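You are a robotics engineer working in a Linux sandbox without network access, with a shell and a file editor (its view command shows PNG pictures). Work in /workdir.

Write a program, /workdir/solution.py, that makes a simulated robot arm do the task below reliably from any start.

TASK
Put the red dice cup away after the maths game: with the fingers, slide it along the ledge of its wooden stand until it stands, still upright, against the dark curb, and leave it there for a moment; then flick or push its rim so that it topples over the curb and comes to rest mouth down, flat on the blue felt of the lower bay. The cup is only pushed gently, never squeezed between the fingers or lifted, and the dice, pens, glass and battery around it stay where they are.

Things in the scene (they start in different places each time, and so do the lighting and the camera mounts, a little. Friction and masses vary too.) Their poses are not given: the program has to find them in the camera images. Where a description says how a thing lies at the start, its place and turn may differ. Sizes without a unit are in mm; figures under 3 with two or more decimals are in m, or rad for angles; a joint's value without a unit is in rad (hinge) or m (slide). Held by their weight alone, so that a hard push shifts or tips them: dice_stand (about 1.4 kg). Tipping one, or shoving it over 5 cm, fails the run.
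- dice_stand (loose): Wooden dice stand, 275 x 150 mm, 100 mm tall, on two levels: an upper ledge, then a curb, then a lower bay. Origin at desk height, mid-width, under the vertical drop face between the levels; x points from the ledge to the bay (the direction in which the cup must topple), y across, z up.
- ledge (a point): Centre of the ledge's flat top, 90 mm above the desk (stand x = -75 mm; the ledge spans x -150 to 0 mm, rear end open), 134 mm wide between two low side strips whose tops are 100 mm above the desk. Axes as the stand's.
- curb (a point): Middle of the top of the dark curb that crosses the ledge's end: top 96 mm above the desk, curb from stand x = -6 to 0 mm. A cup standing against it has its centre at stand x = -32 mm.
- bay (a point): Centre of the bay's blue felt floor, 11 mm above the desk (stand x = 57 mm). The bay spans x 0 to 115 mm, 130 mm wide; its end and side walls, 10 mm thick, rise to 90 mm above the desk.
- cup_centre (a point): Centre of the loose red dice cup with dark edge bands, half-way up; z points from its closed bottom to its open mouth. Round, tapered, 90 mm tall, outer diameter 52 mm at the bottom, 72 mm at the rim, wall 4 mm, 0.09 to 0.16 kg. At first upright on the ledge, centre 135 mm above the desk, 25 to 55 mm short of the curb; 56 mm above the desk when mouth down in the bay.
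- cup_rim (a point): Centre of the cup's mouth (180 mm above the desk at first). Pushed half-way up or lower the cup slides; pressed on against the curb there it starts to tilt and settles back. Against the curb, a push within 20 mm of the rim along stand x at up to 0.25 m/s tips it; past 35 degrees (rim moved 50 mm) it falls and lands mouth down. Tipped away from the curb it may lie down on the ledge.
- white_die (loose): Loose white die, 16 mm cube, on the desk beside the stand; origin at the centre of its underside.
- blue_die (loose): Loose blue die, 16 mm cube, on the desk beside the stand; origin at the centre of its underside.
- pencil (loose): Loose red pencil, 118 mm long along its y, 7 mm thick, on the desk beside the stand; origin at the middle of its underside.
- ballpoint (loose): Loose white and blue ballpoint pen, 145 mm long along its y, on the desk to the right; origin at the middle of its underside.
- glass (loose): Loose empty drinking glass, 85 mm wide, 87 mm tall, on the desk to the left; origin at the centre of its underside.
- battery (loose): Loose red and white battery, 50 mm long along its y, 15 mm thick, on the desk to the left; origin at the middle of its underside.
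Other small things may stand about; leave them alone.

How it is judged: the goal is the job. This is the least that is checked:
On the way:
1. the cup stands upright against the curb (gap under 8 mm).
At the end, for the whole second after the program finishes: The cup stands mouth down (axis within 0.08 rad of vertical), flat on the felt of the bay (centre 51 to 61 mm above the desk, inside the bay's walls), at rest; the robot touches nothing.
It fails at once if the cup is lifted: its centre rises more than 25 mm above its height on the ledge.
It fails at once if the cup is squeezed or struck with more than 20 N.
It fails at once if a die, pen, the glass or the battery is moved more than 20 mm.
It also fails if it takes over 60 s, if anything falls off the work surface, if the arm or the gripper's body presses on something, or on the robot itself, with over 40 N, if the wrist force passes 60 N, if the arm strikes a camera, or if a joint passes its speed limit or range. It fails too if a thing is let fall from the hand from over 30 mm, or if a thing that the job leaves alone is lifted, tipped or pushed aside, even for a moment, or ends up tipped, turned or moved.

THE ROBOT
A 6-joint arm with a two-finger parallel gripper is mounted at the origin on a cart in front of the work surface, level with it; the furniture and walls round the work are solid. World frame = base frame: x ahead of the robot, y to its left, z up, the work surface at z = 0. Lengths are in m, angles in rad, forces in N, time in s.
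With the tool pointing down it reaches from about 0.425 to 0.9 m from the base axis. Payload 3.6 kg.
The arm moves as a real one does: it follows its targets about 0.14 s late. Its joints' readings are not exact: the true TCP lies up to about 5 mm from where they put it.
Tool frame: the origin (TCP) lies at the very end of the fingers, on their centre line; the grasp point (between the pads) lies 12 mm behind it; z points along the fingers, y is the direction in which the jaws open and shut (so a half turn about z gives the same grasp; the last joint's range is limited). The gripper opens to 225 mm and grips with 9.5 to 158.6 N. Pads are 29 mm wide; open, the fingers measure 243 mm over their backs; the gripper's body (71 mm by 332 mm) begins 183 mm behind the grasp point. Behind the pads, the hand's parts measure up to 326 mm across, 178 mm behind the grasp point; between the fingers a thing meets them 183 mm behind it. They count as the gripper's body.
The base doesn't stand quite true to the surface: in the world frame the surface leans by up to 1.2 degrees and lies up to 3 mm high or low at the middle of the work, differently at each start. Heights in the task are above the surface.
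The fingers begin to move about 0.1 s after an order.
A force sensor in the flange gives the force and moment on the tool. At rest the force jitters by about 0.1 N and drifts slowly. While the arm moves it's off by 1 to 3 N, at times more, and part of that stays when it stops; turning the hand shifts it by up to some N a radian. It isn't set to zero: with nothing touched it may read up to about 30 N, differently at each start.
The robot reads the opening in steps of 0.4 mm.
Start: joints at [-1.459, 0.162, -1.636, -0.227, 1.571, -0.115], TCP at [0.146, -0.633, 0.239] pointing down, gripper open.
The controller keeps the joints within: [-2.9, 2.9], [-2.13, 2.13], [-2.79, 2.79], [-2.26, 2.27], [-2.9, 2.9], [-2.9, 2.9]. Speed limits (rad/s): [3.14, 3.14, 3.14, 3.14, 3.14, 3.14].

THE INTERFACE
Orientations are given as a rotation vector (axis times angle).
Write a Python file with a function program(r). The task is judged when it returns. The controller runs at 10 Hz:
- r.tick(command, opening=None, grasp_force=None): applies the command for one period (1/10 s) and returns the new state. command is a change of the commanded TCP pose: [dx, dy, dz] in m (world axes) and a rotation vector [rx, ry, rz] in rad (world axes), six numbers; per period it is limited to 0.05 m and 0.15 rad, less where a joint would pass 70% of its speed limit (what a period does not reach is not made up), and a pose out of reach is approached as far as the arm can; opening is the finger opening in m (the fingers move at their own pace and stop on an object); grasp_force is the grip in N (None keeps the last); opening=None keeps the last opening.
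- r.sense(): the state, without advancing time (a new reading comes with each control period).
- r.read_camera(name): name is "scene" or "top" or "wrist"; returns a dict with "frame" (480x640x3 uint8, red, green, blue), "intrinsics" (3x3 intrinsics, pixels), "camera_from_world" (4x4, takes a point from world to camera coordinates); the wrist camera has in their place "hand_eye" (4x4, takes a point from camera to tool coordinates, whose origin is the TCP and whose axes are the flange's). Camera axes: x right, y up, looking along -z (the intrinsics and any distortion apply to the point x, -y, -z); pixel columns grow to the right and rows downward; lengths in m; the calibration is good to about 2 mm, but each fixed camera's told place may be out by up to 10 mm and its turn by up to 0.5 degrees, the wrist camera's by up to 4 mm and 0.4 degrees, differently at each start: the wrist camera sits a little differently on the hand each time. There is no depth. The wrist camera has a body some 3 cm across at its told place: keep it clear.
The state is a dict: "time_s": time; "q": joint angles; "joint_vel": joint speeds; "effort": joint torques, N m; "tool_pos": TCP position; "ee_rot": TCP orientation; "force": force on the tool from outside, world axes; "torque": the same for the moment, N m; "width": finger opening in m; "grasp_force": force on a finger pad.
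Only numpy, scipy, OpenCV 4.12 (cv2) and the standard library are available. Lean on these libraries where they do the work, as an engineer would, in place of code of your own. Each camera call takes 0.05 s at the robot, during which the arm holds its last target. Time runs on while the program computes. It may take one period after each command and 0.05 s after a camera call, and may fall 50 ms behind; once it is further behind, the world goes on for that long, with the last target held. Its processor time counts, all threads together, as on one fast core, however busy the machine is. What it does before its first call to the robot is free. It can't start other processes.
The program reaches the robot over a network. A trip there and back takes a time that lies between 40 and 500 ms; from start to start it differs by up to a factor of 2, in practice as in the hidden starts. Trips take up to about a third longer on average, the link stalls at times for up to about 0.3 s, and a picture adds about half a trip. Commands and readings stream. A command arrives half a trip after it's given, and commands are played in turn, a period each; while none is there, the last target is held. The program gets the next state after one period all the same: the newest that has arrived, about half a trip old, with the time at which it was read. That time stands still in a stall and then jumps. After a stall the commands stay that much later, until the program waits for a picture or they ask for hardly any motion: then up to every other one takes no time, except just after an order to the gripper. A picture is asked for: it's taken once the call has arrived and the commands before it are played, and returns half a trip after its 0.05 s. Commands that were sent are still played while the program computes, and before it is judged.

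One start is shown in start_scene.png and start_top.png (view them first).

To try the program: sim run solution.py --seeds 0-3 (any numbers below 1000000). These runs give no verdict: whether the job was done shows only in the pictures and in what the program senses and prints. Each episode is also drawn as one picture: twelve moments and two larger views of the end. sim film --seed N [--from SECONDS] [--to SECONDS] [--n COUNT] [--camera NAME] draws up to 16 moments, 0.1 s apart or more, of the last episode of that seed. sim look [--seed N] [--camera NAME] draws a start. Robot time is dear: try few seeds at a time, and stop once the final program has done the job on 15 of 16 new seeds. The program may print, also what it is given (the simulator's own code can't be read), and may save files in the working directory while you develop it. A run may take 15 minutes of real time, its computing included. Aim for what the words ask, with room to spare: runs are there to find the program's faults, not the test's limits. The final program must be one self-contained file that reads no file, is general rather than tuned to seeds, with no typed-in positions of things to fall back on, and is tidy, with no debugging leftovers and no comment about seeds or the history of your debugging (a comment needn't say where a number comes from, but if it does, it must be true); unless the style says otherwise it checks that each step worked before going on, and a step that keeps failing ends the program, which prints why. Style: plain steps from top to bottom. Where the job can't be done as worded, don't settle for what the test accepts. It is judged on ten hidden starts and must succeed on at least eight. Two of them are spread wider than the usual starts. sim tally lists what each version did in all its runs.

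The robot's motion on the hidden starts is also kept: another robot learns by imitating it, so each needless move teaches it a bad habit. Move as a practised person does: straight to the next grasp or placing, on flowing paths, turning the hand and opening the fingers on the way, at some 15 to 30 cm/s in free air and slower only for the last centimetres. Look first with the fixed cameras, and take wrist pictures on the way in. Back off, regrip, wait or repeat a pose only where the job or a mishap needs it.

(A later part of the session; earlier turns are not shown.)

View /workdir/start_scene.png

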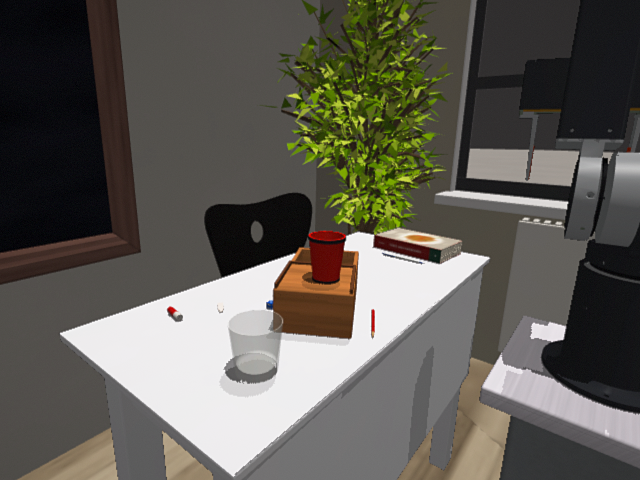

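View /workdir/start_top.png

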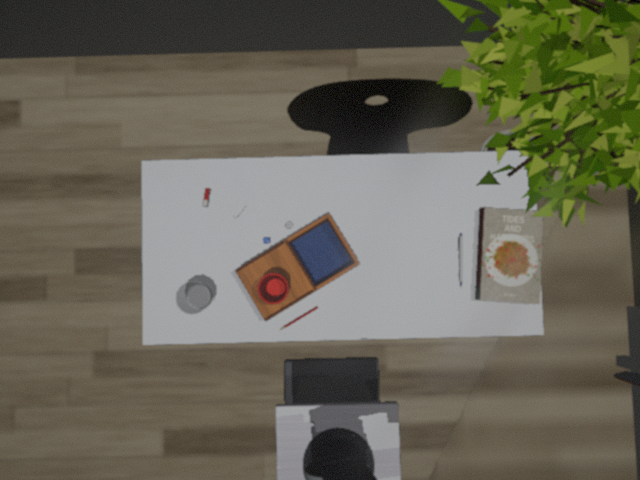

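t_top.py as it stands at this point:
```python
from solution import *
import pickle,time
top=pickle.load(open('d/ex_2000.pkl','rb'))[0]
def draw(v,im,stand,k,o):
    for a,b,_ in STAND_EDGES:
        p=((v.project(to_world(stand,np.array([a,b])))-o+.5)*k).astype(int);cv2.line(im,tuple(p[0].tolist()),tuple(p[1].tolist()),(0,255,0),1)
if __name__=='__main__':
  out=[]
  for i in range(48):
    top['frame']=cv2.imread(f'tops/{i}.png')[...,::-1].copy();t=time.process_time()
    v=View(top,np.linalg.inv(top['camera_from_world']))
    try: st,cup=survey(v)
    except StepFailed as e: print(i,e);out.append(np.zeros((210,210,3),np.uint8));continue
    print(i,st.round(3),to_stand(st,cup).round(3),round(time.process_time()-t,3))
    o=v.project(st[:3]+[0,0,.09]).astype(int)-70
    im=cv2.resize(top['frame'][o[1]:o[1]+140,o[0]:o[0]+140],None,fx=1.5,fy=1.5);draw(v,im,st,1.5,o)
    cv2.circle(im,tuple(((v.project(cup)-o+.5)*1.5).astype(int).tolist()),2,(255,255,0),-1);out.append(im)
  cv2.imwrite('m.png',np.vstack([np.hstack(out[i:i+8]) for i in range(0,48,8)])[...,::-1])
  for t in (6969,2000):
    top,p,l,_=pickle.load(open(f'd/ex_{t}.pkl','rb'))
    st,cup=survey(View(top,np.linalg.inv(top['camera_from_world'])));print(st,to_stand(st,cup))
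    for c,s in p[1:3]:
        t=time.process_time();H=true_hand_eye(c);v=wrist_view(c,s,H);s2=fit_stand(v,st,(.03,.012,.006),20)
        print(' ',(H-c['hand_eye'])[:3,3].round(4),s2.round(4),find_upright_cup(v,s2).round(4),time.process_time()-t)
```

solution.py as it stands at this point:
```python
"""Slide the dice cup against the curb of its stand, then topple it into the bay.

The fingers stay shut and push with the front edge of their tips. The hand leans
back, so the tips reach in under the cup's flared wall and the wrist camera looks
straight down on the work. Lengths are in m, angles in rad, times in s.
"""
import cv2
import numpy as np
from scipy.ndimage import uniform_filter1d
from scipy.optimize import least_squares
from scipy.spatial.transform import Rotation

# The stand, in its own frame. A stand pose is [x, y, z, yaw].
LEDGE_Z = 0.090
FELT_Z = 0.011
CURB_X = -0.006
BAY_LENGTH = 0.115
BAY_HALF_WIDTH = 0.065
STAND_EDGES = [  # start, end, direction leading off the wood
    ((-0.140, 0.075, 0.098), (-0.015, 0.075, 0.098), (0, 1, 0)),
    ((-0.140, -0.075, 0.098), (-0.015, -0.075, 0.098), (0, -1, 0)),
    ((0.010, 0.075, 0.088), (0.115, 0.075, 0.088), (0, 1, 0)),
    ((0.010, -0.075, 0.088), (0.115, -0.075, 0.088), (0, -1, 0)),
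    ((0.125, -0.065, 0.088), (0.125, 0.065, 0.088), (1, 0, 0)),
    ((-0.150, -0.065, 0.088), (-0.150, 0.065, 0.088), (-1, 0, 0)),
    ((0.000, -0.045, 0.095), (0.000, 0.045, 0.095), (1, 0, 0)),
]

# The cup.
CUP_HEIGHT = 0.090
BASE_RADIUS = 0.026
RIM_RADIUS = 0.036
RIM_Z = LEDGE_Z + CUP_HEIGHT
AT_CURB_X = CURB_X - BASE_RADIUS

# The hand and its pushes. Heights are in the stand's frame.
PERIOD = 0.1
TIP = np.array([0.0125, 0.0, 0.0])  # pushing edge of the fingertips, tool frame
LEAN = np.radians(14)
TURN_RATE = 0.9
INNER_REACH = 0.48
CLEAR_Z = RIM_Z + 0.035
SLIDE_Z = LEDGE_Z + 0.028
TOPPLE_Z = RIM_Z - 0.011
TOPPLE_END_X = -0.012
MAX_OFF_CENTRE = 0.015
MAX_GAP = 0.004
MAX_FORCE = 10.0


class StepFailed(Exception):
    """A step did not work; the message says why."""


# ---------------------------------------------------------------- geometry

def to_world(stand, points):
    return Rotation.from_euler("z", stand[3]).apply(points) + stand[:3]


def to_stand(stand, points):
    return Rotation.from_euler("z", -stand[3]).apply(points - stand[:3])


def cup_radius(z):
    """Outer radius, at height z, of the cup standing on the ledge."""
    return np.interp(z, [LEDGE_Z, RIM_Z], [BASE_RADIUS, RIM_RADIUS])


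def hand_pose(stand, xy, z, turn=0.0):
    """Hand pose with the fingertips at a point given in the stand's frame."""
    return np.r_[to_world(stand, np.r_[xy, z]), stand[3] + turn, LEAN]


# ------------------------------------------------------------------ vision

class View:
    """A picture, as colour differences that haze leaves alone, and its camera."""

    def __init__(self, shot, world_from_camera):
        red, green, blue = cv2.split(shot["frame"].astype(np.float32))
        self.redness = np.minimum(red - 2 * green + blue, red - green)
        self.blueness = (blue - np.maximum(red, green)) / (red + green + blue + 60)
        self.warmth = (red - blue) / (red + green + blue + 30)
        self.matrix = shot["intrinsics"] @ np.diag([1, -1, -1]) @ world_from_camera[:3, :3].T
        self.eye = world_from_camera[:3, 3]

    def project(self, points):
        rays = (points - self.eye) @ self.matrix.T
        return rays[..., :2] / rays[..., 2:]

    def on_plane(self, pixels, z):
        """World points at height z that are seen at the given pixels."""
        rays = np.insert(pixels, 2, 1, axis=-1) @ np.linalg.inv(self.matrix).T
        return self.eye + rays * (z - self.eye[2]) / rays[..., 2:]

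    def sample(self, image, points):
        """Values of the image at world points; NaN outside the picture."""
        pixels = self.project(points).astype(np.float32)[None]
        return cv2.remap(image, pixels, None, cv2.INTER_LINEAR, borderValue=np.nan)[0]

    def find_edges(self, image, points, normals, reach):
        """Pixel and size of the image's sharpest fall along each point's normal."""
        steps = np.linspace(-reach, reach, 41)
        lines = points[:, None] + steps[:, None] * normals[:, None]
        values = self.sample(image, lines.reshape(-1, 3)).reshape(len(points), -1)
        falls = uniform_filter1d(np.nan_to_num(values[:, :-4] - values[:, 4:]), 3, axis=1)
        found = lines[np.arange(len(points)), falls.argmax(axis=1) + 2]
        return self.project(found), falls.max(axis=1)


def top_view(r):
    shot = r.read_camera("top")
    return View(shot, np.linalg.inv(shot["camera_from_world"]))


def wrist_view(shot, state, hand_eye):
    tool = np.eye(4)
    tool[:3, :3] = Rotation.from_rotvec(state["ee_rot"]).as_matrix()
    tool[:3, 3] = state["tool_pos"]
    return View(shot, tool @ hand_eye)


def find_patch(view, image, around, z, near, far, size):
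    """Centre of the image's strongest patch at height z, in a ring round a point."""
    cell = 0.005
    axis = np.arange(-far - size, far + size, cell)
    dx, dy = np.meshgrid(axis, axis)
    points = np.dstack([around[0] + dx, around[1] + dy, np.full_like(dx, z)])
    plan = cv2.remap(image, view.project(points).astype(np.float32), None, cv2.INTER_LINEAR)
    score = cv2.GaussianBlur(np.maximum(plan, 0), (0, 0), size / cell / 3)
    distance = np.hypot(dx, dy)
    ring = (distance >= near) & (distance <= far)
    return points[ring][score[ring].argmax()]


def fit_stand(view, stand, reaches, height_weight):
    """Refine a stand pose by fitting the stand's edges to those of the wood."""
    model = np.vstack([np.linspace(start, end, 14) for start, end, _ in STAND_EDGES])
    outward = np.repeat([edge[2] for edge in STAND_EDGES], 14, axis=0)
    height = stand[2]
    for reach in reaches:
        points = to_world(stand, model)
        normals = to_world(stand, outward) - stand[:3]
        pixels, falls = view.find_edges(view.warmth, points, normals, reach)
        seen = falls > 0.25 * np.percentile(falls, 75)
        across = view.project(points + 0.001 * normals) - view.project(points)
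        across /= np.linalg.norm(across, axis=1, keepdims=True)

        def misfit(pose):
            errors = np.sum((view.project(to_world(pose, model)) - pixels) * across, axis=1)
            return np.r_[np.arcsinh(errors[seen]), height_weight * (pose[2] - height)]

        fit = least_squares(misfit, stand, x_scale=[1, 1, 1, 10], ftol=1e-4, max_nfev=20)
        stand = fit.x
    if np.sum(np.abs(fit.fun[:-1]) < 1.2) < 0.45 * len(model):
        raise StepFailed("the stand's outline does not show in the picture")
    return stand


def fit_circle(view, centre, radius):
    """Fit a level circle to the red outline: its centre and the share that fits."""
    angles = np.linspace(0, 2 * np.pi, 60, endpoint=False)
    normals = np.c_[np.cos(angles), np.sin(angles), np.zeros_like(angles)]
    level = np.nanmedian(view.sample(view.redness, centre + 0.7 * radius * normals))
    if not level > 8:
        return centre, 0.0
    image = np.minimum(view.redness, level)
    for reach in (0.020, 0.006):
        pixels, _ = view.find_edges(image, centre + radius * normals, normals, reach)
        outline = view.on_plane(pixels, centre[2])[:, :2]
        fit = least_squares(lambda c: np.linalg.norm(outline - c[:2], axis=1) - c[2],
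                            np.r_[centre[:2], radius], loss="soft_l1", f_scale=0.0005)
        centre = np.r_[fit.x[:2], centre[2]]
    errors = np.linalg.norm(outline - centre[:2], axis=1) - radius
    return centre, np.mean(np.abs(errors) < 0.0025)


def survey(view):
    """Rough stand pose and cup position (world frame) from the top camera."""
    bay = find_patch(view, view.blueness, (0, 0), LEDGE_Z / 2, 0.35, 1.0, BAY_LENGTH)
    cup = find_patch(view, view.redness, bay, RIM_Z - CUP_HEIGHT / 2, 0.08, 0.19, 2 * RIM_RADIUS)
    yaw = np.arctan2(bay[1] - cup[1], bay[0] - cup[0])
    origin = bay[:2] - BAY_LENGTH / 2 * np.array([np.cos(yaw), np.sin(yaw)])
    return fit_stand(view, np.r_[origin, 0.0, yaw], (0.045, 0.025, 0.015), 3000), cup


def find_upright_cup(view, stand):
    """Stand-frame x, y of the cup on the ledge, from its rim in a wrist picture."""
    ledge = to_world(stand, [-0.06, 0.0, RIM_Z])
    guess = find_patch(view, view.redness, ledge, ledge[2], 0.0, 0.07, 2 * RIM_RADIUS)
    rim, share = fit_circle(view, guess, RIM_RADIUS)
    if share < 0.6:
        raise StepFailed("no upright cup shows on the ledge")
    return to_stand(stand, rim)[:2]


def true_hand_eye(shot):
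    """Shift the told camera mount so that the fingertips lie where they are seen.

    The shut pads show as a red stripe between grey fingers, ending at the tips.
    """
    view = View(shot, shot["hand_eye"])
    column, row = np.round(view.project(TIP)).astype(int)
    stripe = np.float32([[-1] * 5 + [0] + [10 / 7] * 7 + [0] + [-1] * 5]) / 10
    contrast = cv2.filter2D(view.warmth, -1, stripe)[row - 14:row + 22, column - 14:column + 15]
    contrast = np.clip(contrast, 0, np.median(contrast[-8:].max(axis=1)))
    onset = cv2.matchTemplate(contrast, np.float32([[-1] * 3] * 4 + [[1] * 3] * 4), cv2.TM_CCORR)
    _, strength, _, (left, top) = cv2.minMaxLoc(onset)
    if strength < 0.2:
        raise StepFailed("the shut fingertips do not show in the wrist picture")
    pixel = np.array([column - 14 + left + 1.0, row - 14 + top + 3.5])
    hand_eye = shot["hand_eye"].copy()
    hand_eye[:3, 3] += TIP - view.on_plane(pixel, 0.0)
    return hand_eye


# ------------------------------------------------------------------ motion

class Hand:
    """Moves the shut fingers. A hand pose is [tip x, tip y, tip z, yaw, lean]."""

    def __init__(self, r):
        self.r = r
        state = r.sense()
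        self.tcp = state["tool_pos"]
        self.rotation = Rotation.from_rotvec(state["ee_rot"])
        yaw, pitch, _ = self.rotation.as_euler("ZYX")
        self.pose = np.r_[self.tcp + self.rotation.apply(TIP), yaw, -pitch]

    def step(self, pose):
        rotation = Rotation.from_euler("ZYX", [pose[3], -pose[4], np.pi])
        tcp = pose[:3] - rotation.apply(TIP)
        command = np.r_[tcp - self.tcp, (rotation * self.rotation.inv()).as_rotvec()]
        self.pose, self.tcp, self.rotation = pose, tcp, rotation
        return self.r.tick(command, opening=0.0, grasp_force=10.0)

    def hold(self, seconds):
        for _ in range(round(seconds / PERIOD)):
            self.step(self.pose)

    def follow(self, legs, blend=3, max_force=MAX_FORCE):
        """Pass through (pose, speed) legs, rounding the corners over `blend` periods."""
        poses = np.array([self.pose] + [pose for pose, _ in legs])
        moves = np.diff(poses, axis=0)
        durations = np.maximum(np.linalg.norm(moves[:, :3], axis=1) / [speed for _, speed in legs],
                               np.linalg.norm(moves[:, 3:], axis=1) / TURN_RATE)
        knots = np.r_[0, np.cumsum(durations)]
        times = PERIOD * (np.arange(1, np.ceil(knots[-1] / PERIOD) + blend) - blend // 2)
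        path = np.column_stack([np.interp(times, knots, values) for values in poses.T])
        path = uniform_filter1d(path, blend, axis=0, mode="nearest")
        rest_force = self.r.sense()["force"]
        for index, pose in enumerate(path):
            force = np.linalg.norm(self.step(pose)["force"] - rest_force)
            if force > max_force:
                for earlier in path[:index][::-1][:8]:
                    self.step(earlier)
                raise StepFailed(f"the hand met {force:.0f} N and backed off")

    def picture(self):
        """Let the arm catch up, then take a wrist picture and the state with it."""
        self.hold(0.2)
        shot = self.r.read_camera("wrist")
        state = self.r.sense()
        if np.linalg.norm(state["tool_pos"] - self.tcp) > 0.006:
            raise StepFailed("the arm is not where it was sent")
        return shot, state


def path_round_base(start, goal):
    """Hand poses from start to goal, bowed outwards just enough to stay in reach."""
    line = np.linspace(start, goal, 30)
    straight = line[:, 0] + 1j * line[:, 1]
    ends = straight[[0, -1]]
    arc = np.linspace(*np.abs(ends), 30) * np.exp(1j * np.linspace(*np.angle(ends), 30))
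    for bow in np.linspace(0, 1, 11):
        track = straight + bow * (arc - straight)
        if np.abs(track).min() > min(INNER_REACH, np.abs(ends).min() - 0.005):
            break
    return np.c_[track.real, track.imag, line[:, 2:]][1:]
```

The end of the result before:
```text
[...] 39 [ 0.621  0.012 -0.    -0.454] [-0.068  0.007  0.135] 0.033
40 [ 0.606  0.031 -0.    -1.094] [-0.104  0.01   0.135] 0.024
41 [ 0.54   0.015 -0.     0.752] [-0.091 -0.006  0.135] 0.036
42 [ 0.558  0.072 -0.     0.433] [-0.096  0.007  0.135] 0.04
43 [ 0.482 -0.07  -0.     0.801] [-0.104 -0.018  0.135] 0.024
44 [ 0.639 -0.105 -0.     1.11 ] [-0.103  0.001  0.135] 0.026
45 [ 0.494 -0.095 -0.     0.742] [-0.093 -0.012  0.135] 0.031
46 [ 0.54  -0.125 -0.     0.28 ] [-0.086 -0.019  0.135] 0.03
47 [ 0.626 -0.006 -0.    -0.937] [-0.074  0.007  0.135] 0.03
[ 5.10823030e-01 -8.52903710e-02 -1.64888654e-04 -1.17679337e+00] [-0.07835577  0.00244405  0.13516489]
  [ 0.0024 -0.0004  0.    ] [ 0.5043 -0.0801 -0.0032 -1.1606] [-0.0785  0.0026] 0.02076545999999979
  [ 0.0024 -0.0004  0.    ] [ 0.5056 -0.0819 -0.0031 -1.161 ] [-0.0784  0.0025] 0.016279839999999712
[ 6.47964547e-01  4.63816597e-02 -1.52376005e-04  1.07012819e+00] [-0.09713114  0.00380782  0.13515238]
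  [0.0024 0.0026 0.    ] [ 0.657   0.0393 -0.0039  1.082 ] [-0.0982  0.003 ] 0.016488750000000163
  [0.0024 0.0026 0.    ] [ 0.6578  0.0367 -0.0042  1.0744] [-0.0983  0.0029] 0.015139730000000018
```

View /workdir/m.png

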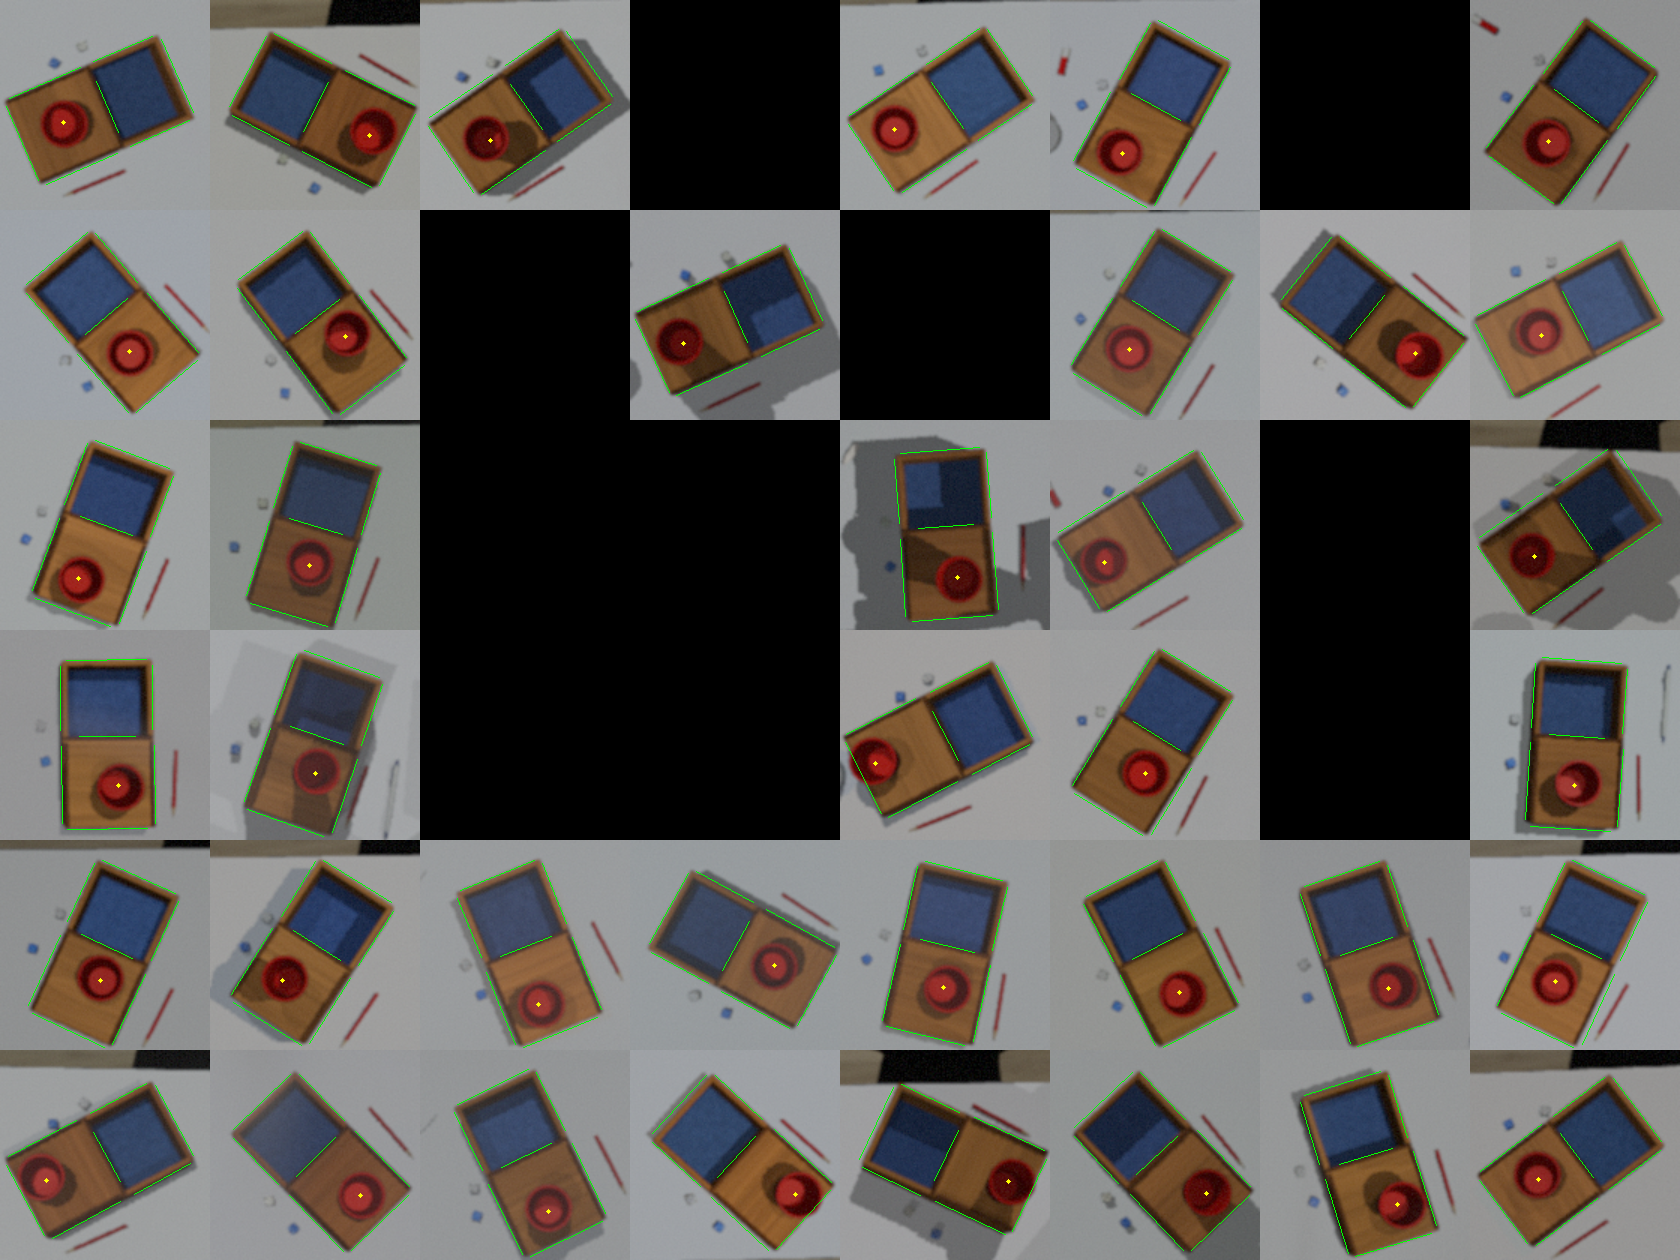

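```bash
cd /workdir; cat > t2.py <<'E'
from t_top import *
import solution
src=open('solution.py').read().replace('0.45 * len(model)','0 * len(model)').replace("    return stand\n","    print(fit.fun.round(1)[::4],fit.nfev);return stand\n");exec(src)
out=[]
for i in (3,6,10,12,18,19):
    top['frame']=cv2.imread(f'tops/{i}.png')[...,::-1].copy()
    v=View(top,np.linalg.inv(top['camera_from_world']));st,cup=survey(v);print(i,st,cup)
    im=top['frame'].copy();draw(v,im,st,1,0);out.append(im)
cv2.imwrite('m.png',np.vstack([np.hstack(out[i:i+3]) for i in (0,3)])[...,::-1])
E
python3 t2.py
```

View /workdir/m.png

```text
[ 0.6  0.6  0.9  0.9  1.9  1.9  1.8  1.   1.   0.8  1.   1.4  1.4  1.2
  1.4  1.4  1.3  1.3  1.6  1.5  1.7  0.3 -0.  -0.1 -0.1] 5
3 [ 5.87424086e-01 -2.83459789e-02 -1.68654280e-04  2.02182042e-01] [ 0.513 -0.032  0.135]
[ 1.   0.6  1.   1.   1.9  1.9  1.8  0.6  0.8  1.   1.   1.5  1.4  1.2
  1.2  1.2  1.   1.   1.4  1.4  1.5  0.3 -0.  -0.  -0.3] 2
6 [ 5.38172139e-01  5.79414325e-02 -1.73180785e-04 -3.32208252e-01] [0.483 0.093 0.135]
[ 0.1  0.7  0.7  1.   2.5  2.1  2.1  0.5  0.6  1.   1.4  1.6  1.5  1.5
  1.8  1.6  1.5  1.5  1.4  1.5  1.4  0.   0.   0.3 -0. ] 4
10 [ 5.97205854e-01 -6.35939649e-02 -1.63794588e-04 -8.16801712e-01] [ 0.548 -0.007  0.135]
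[ 0.4  0.5  0.6  0.7  2.1  2.   2.1  0.8  0.6  0.7  1.   1.8  1.8  1.7
  1.3  1.4  1.3  1.3  1.6  1.9  1.9 -0.2  0.  -0.1 -0.2] 6
12 [ 5.09266791e-01  4.82828689e-02 -1.58067275e-04 -8.03871267e-01] [0.458 0.118 0.135]
[ 2.   1.8  1.8  1.7  0.7  1.1  1.2  1.4  1.2  1.   0.8  0.8  1.   1.
  1.2  1.5  1.6  1.7  1.6  1.5  1.4 -0.1 -0.1 -0.   0.3] 5
18 [ 4.76735032e-01 -6.33160233e-02 -1.70865114e-04 -1.02949056e+00] [0.433 0.008 0.135]
[ 0.8  0.8  1.2  1.2  1.6  1.6  1.5  0.8  1.   1.   1.4  1.4  1.2  1.1
  1.5  1.4  1.4  1.4  1.8  1.9  2.   0.3  0.  -0.3 -0.3] 3
19 [ 6.11906870e-01  3.71957969e-02 -1.69797239e-04 -1.04233669e+00] [0.578 0.093 0.135]
```

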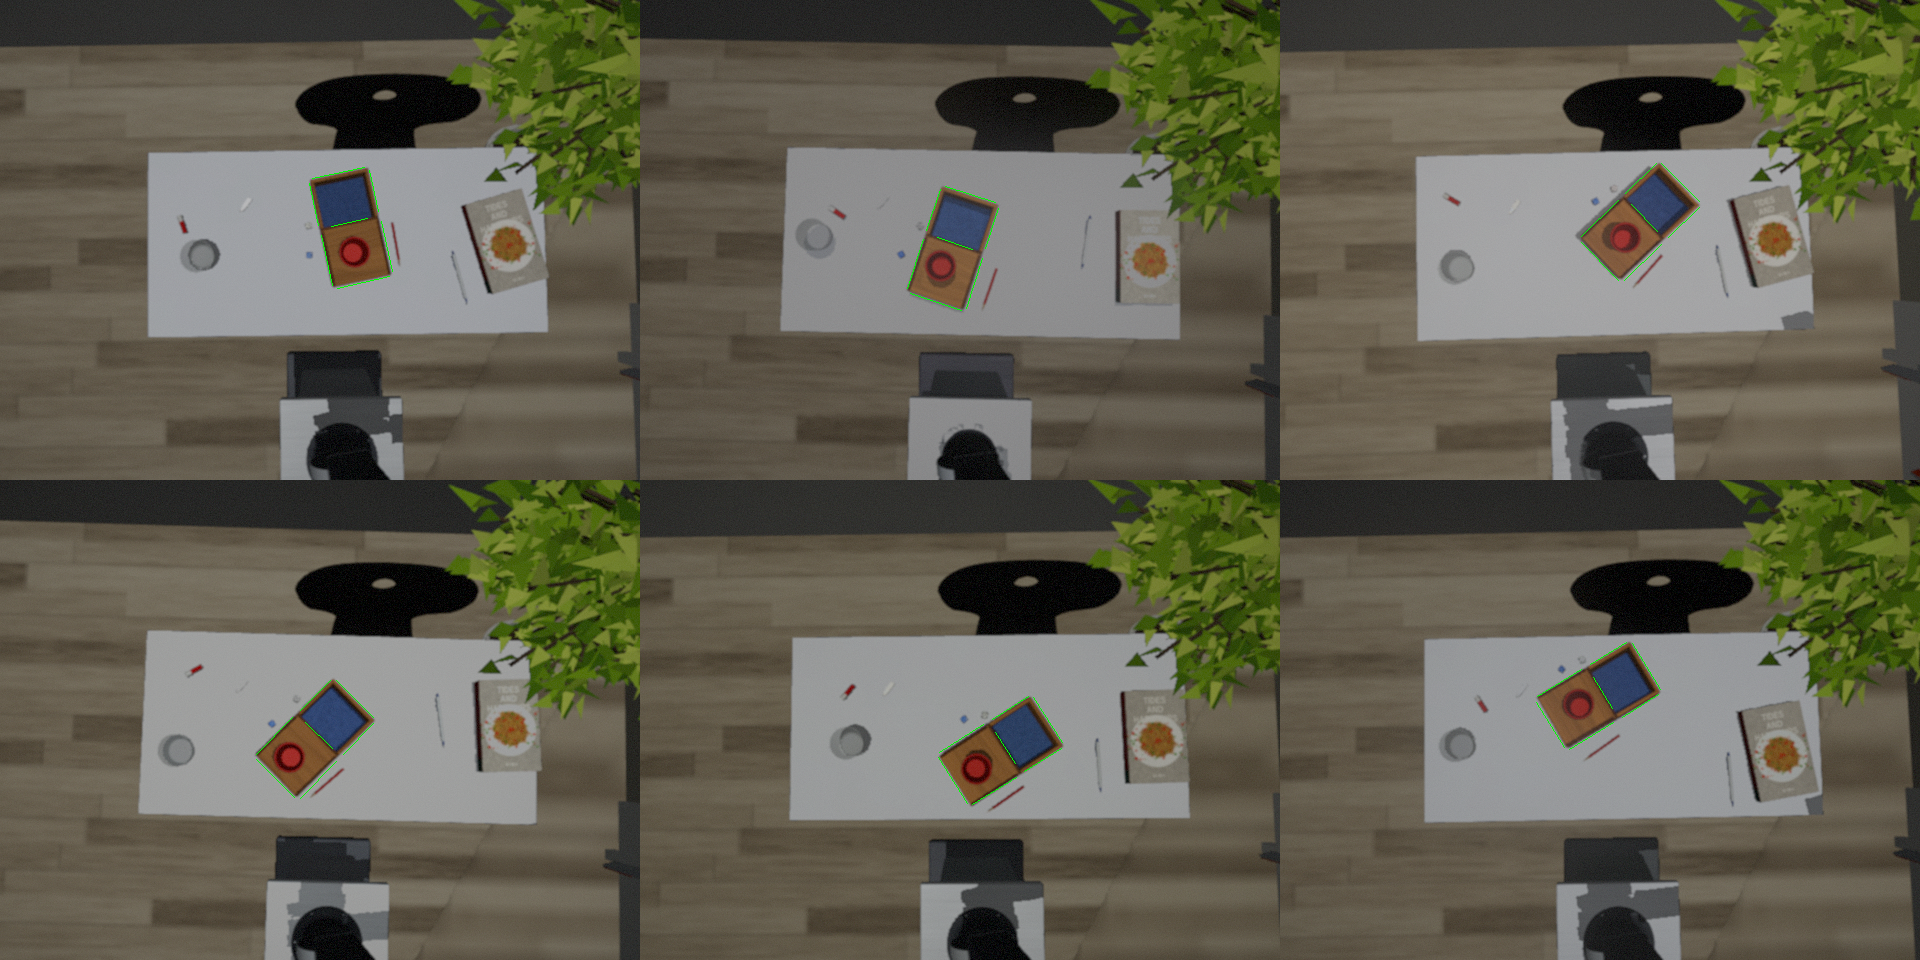

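```bash
cd /workdir; python3 - <<'E'
s=open('solution.py').read()
s=s.replace('def fit_stand(view, stand, reaches, height_weight):\n    """Refine a stand pose by fitting the stand\'s edges to those of the wood."""',
'''def fit_stand(view, stand, reaches, height_weight=20, tolerance=2.0):
    """Refine a stand pose by fitting the stand's edges to those of the wood.

    There is one pass for each search reach. The height weight (pixels per m) holds
    the pose to its given height; a good fit lies within the tolerance (pixels).
    """''')
s=s.replace('< 1.2) < 0.45','< np.arcsinh(tolerance)) < 0.45').replace('0.015), 3000)','0.015), 3000, 4.5)').replace('0.08, 0.19,','0.08, 0.22,')
s=s.replace('[-0.06, 0.0, RIM_Z]','[-0.075, 0.0, RIM_Z]').replace('0.0, 0.07, 2','0.0, 0.075, 2')
s+='''

# ----------------------------------------------------------------- the job

def put_cup_away(r):
    hand = Hand(r)

    # 1. Find the stand and the cup with the top camera.
    stand, cup = survey(top_view(r))
    cup = to_stand(stand, cup)[:2]

    # 2. Go to just above and behind the cup, shutting the fingers on the way.
    above = hand_pose(stand, cup - [RIM_RADIUS + 0.016, 0], CLEAR_Z)
    hand.follow([(pose, 0.29) for pose in path_round_base(hand.pose, above)], blend=7)

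    # 3. Measure the fingertips, the stand and the cup in one wrist picture.
    shot, state = hand.picture()
    hand_eye = true_hand_eye(shot)
    view = wrist_view(shot, state, hand_eye)
    stand = fit_stand(view, stand, (0.035, 0.015, 0.006))
    cup = find_upright_cup(view, stand)
    print(stand.round(4), cup.round(4), (hand_eye-shot["hand_eye"])[:2,3].round(4))  # DEV

    # 4. Come down behind the cup and slide it to the curb, in line with the bay.
    goal = np.array([AT_CURB_X, np.clip(cup[1], -MAX_OFF_CENTRE, MAX_OFF_CENTRE)])
    heading = (goal - cup) / np.linalg.norm(goal - cup)
    turn = np.arctan2(heading[1], heading[0])
    contact = cup_radius(SLIDE_Z)
    hand.follow([
        (hand_pose(stand, cup - (RIM_RADIUS + 0.012) * heading, RIM_Z, turn), 0.16),
        (hand_pose(stand, cup - (contact + 0.009) * heading, SLIDE_Z, turn), 0.16),
        (hand_pose(stand, goal - (contact + 0.006) * heading, SLIDE_Z, turn), 0.06),
        (hand_pose(stand, goal - contact * heading, SLIDE_Z, turn), 0.02),
    ])

    # 5. Leave it there for a moment and check that it stands against the curb.
    for nudges_left in (2, 1, 0):
        hand.hold(0.3)
        view = wrist_view(*hand.picture(), hand_eye)
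        stand = fit_stand(view, stand, (0.012, 0.006))
        cup = find_upright_cup(view, stand)
        tip = to_stand(stand, hand.pose[:3])[:2]
        gap = AT_CURB_X - cup[0]
        print(stand.round(4), cup.round(4), 'gap',round(gap,4), 'cup-tip',(cup-tip).round(4))  # DEV
        if gap < MAX_GAP:
            break
        if not nudges_left:
            raise StepFailed(f"the cup stays {gap * 1000:.0f} mm short of the curb")
        hand.follow([(hand_pose(stand, tip + [gap, 0], SLIDE_Z), 0.02)])

    # 6. Rise to just under the rim, push the cup past its balance and lift away.
    behind = cup - [cup_radius(TOPPLE_Z) + 0.009, 0]
    hand.follow([
        (hand_pose(stand, tip - [0.006, 0], SLIDE_Z + 0.003, turn), 0.04),
        (hand_pose(stand, behind, TOPPLE_Z), 0.10),
        (hand_pose(stand, [TOPPLE_END_X, cup[1]], TOPPLE_Z), 0.08),
        (hand_pose(stand, [TOPPLE_END_X, cup[1]], CLEAR_Z), 0.10),
    ])

    # 7. Check that it has come to rest mouth down in the bay.
    hand.hold(0.3)
    hand.picture()
    hand.hold(0.6)
    hand.picture()


def program(r):
    try:
        put_cup_away(r)
    except StepFailed as failure:
        print(f"Stopped: {failure}.")
'''
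open('solution.py','w').write(s)
E
cat > wrap.txt <<'E'

_program=program
def program(r):
    import pickle,os
    class P:
        log=[];pics=[]
        def sense(s): return r.sense()
        def tick(s,*a,**k):
            x=r.tick(*a,**k);s.log.append(x);return x
        def read_camera(s,n):
            c=r.read_camera(n);s.pics.append((n,c,r.sense()));return c
    p=P();tag=int(abs(r.sense()['force'][0])*1000);print('tag',tag)
    try: _program(p)
    finally:
        for _ in range(10): r.tick(np.zeros(6))
        p.read_camera('wrist');p.read_camera('scene')
        pickle.dump((p.log,p.pics),open(f'd/run_{tag}.pkl','wb'))
E
cat > go.sh <<'E'
cat solution.py wrap.txt > dev.py; sim run dev.py --seeds $1 | tee last.txt | grep -v printed: | sed 's/(forces smoothed.*limit)//'
awk '/^seed [0-9]+:/{s=$2+0} /tag /{system("mv d/run_"$2".pkl d/s"s".pkl")}' last.txt
E
bash go.sh 0-1
```

```text
seed 0: ran (11.5 s)
  peaks : {'wrist_N': 11.01, 'joint_speed': 0.24}
    tag 6969
    [ 0.5056 -0.0818 -0.003  -1.1613] [-0.0783  0.0026] [ 0.0024 -0.0004]
    [ 5.0510e-01 -8.1700e-02 -1.1000e-03 -1.1605e+00] [-0.0306 -0.004 ] gap -0.0014 cup-tip [ 0.0302 -0.0071]
    Stopped: the hand met 12 N and backed off.
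seed 1: ran (13.25 s)
  peaks : {'wrist_N': 4.52, 'joint_speed': 0.19}
    tag 2000
    [ 0.658   0.0372 -0.0045  1.0748] [-0.0984  0.0026] [0.0024 0.0026]
    [ 0.6571  0.0366 -0.0031  1.075 ] [-0.0307  0.0057] gap -0.0013 cup-tip [0.0295 0.0035]
seed 0 drawn, picture: /workdir/pics/film_6_0.png
seed 1 drawn, picture: /workdir/pics/film_6_1.png
2 run
```

```bash
cd /workdir; cat > show.py <<'E'
import pickle,sys,cv2,numpy as np
from scipy.spatial.transform import Rotation as R
rows=[]
for a in sys.argv[1:]:
    log,p=pickle.load(open(f'd/s{a.strip("v")}.pkl','rb'))
    w=[c['frame'][60:380,200:480] for n,c,s in p if n=='wrist']
    rows.append(np.hstack([w[0],w[1],w[-3],w[-2],w[-1],p[-1][1]['frame'][80:400,180:460]]))
    if 'v' in a:
        s0=p[1][2];Z=R.from_euler('z',-R.from_rotvec(s0['ee_rot']).as_euler('ZYX')[0])
        for s in log:
            if s['time_s']>s0['time_s']: print('%.2f'%s['time_s'],(Z.apply(s['tool_pos']-s0['tool_pos']*[1,1,0])*1000).round(1),Z.apply(s['force']-s0['force']).round(1),round(s['grasp_force'],1))
cv2.imwrite('m.png',np.vstack(rows)[...,::-1])
E
python3 show.py 0v 1v
```

View /workdir/m.png

```text
3.88 [0.000e+00 1.000e-01 2.123e+02] [ 0.3 -0.1 -0.1] 0.0
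3.99 [1.000e-01 2.000e-01 2.117e+02] [-0.8  0.4  0.7] 0.0
4.08 [  0.3   1.1 208.7] [0.1 0.7 3.3] 0.0
4.19 [-1.000e-01 -4.000e-01  1.957e+02] [ 0.2 -0.2  1.5] 0.0
4.28 [ -0.4  -1.5 182.3] [-0.3 -0.2  0.5] 0.0
4.39 [ 1.000e-01 -2.200e+00  1.654e+02] [-1.2 -0.5  0.5] 0.0
4.49 [  2.   -2.4 149.6] [-1.1  0.2 -0.1] 0.0
4.59 [  4.7  -2.6 135. ] [-0.6  0.5 -1.1] 0.0
4.69 [  8.4  -2.9 123.9] [-0.6 -0.3 -0.8] 0.0
4.79 [ 13.2  -3.1 117.6] [-1.  -0.2 -1. ] 0.0
4.89 [ 19.5  -3.5 115.1] [-1.2  0.3  0.1] 0.2
4.98 [ 25.   -3.8 114. ] [-1.2  0.3  0.4] 0.2
5.08 [ 31.1  -4.1 113.4] [-1.   0.   0.4] 0.2
5.19 [ 37.6  -4.4 112.9] [-0.6 -0.5  0.8] 0.2
5.29 [ 43.5  -4.9 112.3] [-0.9  0.1  0.7] 0.2
5.39 [ 49.   -5.5 111.6] [-1.1  0.1  0.4] 0.2
5.49 [ 53.5  -6.1 111. ] [-0.5  0.2  0.9] 0.2
5.58 [ 56.8  -6.6 110.5] [-0.9 -0.1  0.7] 0.2
5.69 [ 59.5  -7.  110. ] [-0.8 -0.1  0.7] 0.2
5.78 [ 61.3  -6.5 110.4] [-0.5 -0.2 -0.2] 0.2
5.89 [ 62.9  -5.5 111.3] [-0.7 -0.3 -0.1] 0.1
5.98 [ 63.5  -5.  111.8] [-0.8 -0.3 -0.1] 0.1
6.08 [ 63.7  -4.7 112.1] [-0.9 -0.2 -0.1] 0.1
6.19 [ 63.8  -4.5 112.3] [-0.9 -0.1 -0.8] 0.1
6.28 [ 63.9  -4.4 112.4] [-1.1 -0.5 -0.7] 0.1
6.52 [ 63.9  -4.3 112.5] [-0.8 -0.1 -0.5] 0.1
6.63 [ 64.1  -4.  112.8] [-1.2 -0.2 -0.4] 0.1
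6.73 [ 64.3  -3.4 113.4] [ 0.1  1.1 -0.5] 0.2
6.83 [ 62.3  -4.6 114.9] [-0.2 -0.2 -1.2] 0.0
6.93 [ 59.5  -5.3 120.1] [-0.4  0.2 -0.5] 0.0
7.03 [ 57.2  -5.9 128.1] [ 0.6  0.2 -0.7] 0.0
7.13 [ 55.5  -7.  137.3] [-0.8 -0.2  0.2] 0.0
7.23 [ 54.   -8.2 146.8] [-1.2  0.4 -0.1] 0.0
7.33 [ 53.5  -9.2 154.7] [-0.2  0.2  0.5] 0.0
7.43 [ 54.7  -9.7 161.1] [-1.8  0.1  0.7] 0.0
7.53 [ 59.5 -10.3 164. ] [-2.4  0.9 -0.3] 0.4
7.63 [ 67.3 -11.6 166.1] [-2.4 -0.2  3.2] 0.7
7.72 [ 74.3 -12.1 166.3] [-2.8 -0.7  1.6] 0.8
7.83 [ 83.6 -11.4 166.5] [-2.4 -0.1  3.5] 1.1
7.93 [ 91.9 -11.  166.3] [-2.8  0.4  4.2] 1.6
8.03 [ 99.5 -10.2 167.1] [-3.5 -0.2 11.6] 4.2
8.13 [107.   -9.8 169.4] [ 0.6 -0.3  0.2] 0.3
8.23 [109.3  -9.6 170.1] [-1.1  0.1 -0.7] 0.0
8.32 [108.3  -9.1 169.8] [ 1.7 -1.6 -0.2] 0.0
8.43 [101.8  -8.  167.7] [ 0.4 -0.6  2. ] 1.0
8.52 [ 94.5  -7.9 166.5] [-0.1 -0.   0.1] 0.0
8.63 [ 83.7  -9.2 165.2] [-0.3 -0.3 -0.8] 0.1
8.72 [ 77.7  -9.9 165.3] [0.3 0.5 0.3] 0.1
8.83 [ 70.3 -10.4 165.4] [-0.1 -0.2 -0.2] 0.1
3.87 [ 2.000e-01 -1.000e-01  2.124e+02] [0.  0.1 0.9] 0.0
3.95 [2.00e-01 1.00e-01 2.11e+02] [-0.3  0.2  1.2] 0.0
4.07 [  0.5  -5.  207.7] [ 0.8 -0.4  4.5] 0.0
4.17 [  0.6  -9.3 197.3] [-0.1  0.3  1.9] 0.0
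4.26 [  0.8 -12.8 184.2] [-0.5 -0.9  1.5] 0.0
4.37 [  1.8 -15.9 167.8] [-0.4 -1.2  2.1] 0.0
4.47 [  3.7 -17.2 152.1] [ 0.  -0.6  0.1] 0.0
4.56 [  5.8 -17.5 138.9] [ 0.1 -0.6  1.1] 0.0
4.67 [  9.3 -17.4 125.6] [-0.6 -0.7 -0.5] 0.0
4.77 [ 13.5 -17.2 117.6] [-0.  -0.4 -0.1] 0.0
4.87 [ 18.8 -16.6 113.6] [-0.7 -0.8  0.4] 0.1
4.97 [ 24.8 -16.1 112.3] [-1.  -0.5  0.7] 0.2
5.07 [ 30.5 -15.3 111.4] [-1.2 -0.4  1.3] 0.2
5.15 [ 35.4 -14.2 110.5] [-0.6 -0.6  1.7] 0.2
5.27 [ 42.2 -12.5 109. ] [-0.3 -0.2  0.8] 0.2
5.36 [ 47.7 -11.2 107.9] [-1.   0.1  0.1] 0.2
5.47 [ 54.4 -12.3 108.9] [-0.6 -0.   0.6] 0.1
5.57 [ 60.7 -13.3 109.8] [ 0.2 -0.8  1.1] 0.1
5.67 [ 66.8 -13.9 110.4] [-0.9 -0.3  0.5] 0.1
5.77 [ 72.3 -14.3 110.7] [-0.4  0.   0.4] 0.1
5.87 [ 76.9 -14.5 110.8] [ 0.  -0.7  0.6] 0.1
5.97 [ 80.3 -14.6 110.9] [-0.3  0.5  0.4] 0.1
6.07 [ 82.6 -14.7 110.9] [-0.3 -0.4  0.5] 0.1
6.17 [ 84.  -14.7 110.9] [-1.  -0.1  0.5] 0.4
6.26 [ 84.2 -14.9 110.9] [-2.9  0.1  1.2] 1.2
6.37 [ 84.4 -15.1 111. ] [-4.6 -0.1  1.7] 1.8
6.46 [ 84.4 -15.1 111. ] [-4.6  0.3  2.1] 1.8
6.57 [ 84.5 -15.  110.9] [-4.  -0.3  1.9] 1.7
6.66 [ 84.6 -15.  110.9] [-4.2 -0.1  1.8] 1.7
6.92 [ 84.6 -15.  110.9] [-3.9 -0.3  2. ] 1.7
7.03 [ 84.6 -15.  110.9] [-4.1  0.1  2.1] 1.7
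7.12 [ 84.7 -15.3 111.2] [-2.6 -0.3  2.5] 1.3
7.22 [ 83.4 -14.1 112.5] [-0.1 -0.4 -1.4] 0.0
7.32 [ 81.2 -13.6 117.6] [-0.5 -0.2  0.3] 0.0
7.42 [ 78.4 -13.6 126.5] [-0.4 -0.  -0.3] 0.0
7.52 [ 76.4 -13.3 135.5] [-0.3 -0.1  0.8] 0.0
7.62 [ 74.7 -12.9 145.3] [-0.2  0.2 -0.1] 0.0
7.72 [ 74.2 -12.5 154.4] [-0.3 -0.5  1.2] 0.0
7.83 [ 75.  -12.8 159.9] [-1.2 -0.   1.9] 0.0
7.92 [ 80.1 -12.6 163. ] [-2.7 -0.4  0.8] 0.5
8.02 [ 87.3 -12.2 165.9] [-1.  -0.2  4. ] 0.4
8.12 [ 95.8 -10.4 165.6] [-1.1 -0.1  2.3] 0.4
8.22 [105.2  -9.9 164.6] [-0.9  0.1  1.4] 0.3
8.32 [113.9 -10.2 164.3] [-0.3 -0.2  1.3] 0.2
8.42 [121.  -10.2 164.2] [-0.1 -0.4  1.3] 0.3
8.52 [127.3 -11.1 166.3] [-0.   0.7 -0.8] 0.0
8.62 [131.8 -12.9 171.3] [ 0.8 -0.3  1.3] 0.0
8.72 [133.  -11.2 175.6] [ 0.4 -0.3 -2.1] 0.0
8.82 [133.4 -11.2 184.6] [-0.5 -0.5  0.3] 0.0
8.93 [133.5 -11.5 195.9] [-0.2  0.3  0.8] 0.0
9.02 [133.5 -11.5 203. ] [-0.2 -0.5  0.8] 0.0
9.12 [133.4 -11.4 207.6] [-0.1  0.   1.3] 0.0
9.22 [133.4 -11.1 208.8] [ 0.  -0.6  1. ] 0.0
9.32 [133.3 -11.  209.1] [ 0.1 -0.1  0.4] 0.0
9.42 [133.3 -10.9 209.1] [ 0.1 -0.3  0.5] 0.0
9.52 [133.3 -10.9 209.2] [ 0.1 -0.3  0.6] 0.0
9.78 [133.3 -11.  209.3] [ 0.1 -0.7  0.3] 0.0
9.88 [133.3 -11.  209.3] [ 0.1 -0.4  0.6] 0.0
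9.97 [133.3 -11.  209.3] [ 0.3 -0.3  0.5] 0.0
10.07 [133.3 -11.  209.3] [-0.  -0.4  0.6] 0.0
10.18 [133.3 -11.  209.4] [ 0.2 -0.2  0.6] 0.0
10.27 [133.3 -11.  209.4] [ 0.2 -0.4  0.3] 0.0
10.38 [133.3 -11.  209.3] [ 0.1 -0.5  0.5] 0.0
10.48 [133.3 -11.  209.4] [-0.  -0.2  0.7] 0.0
```

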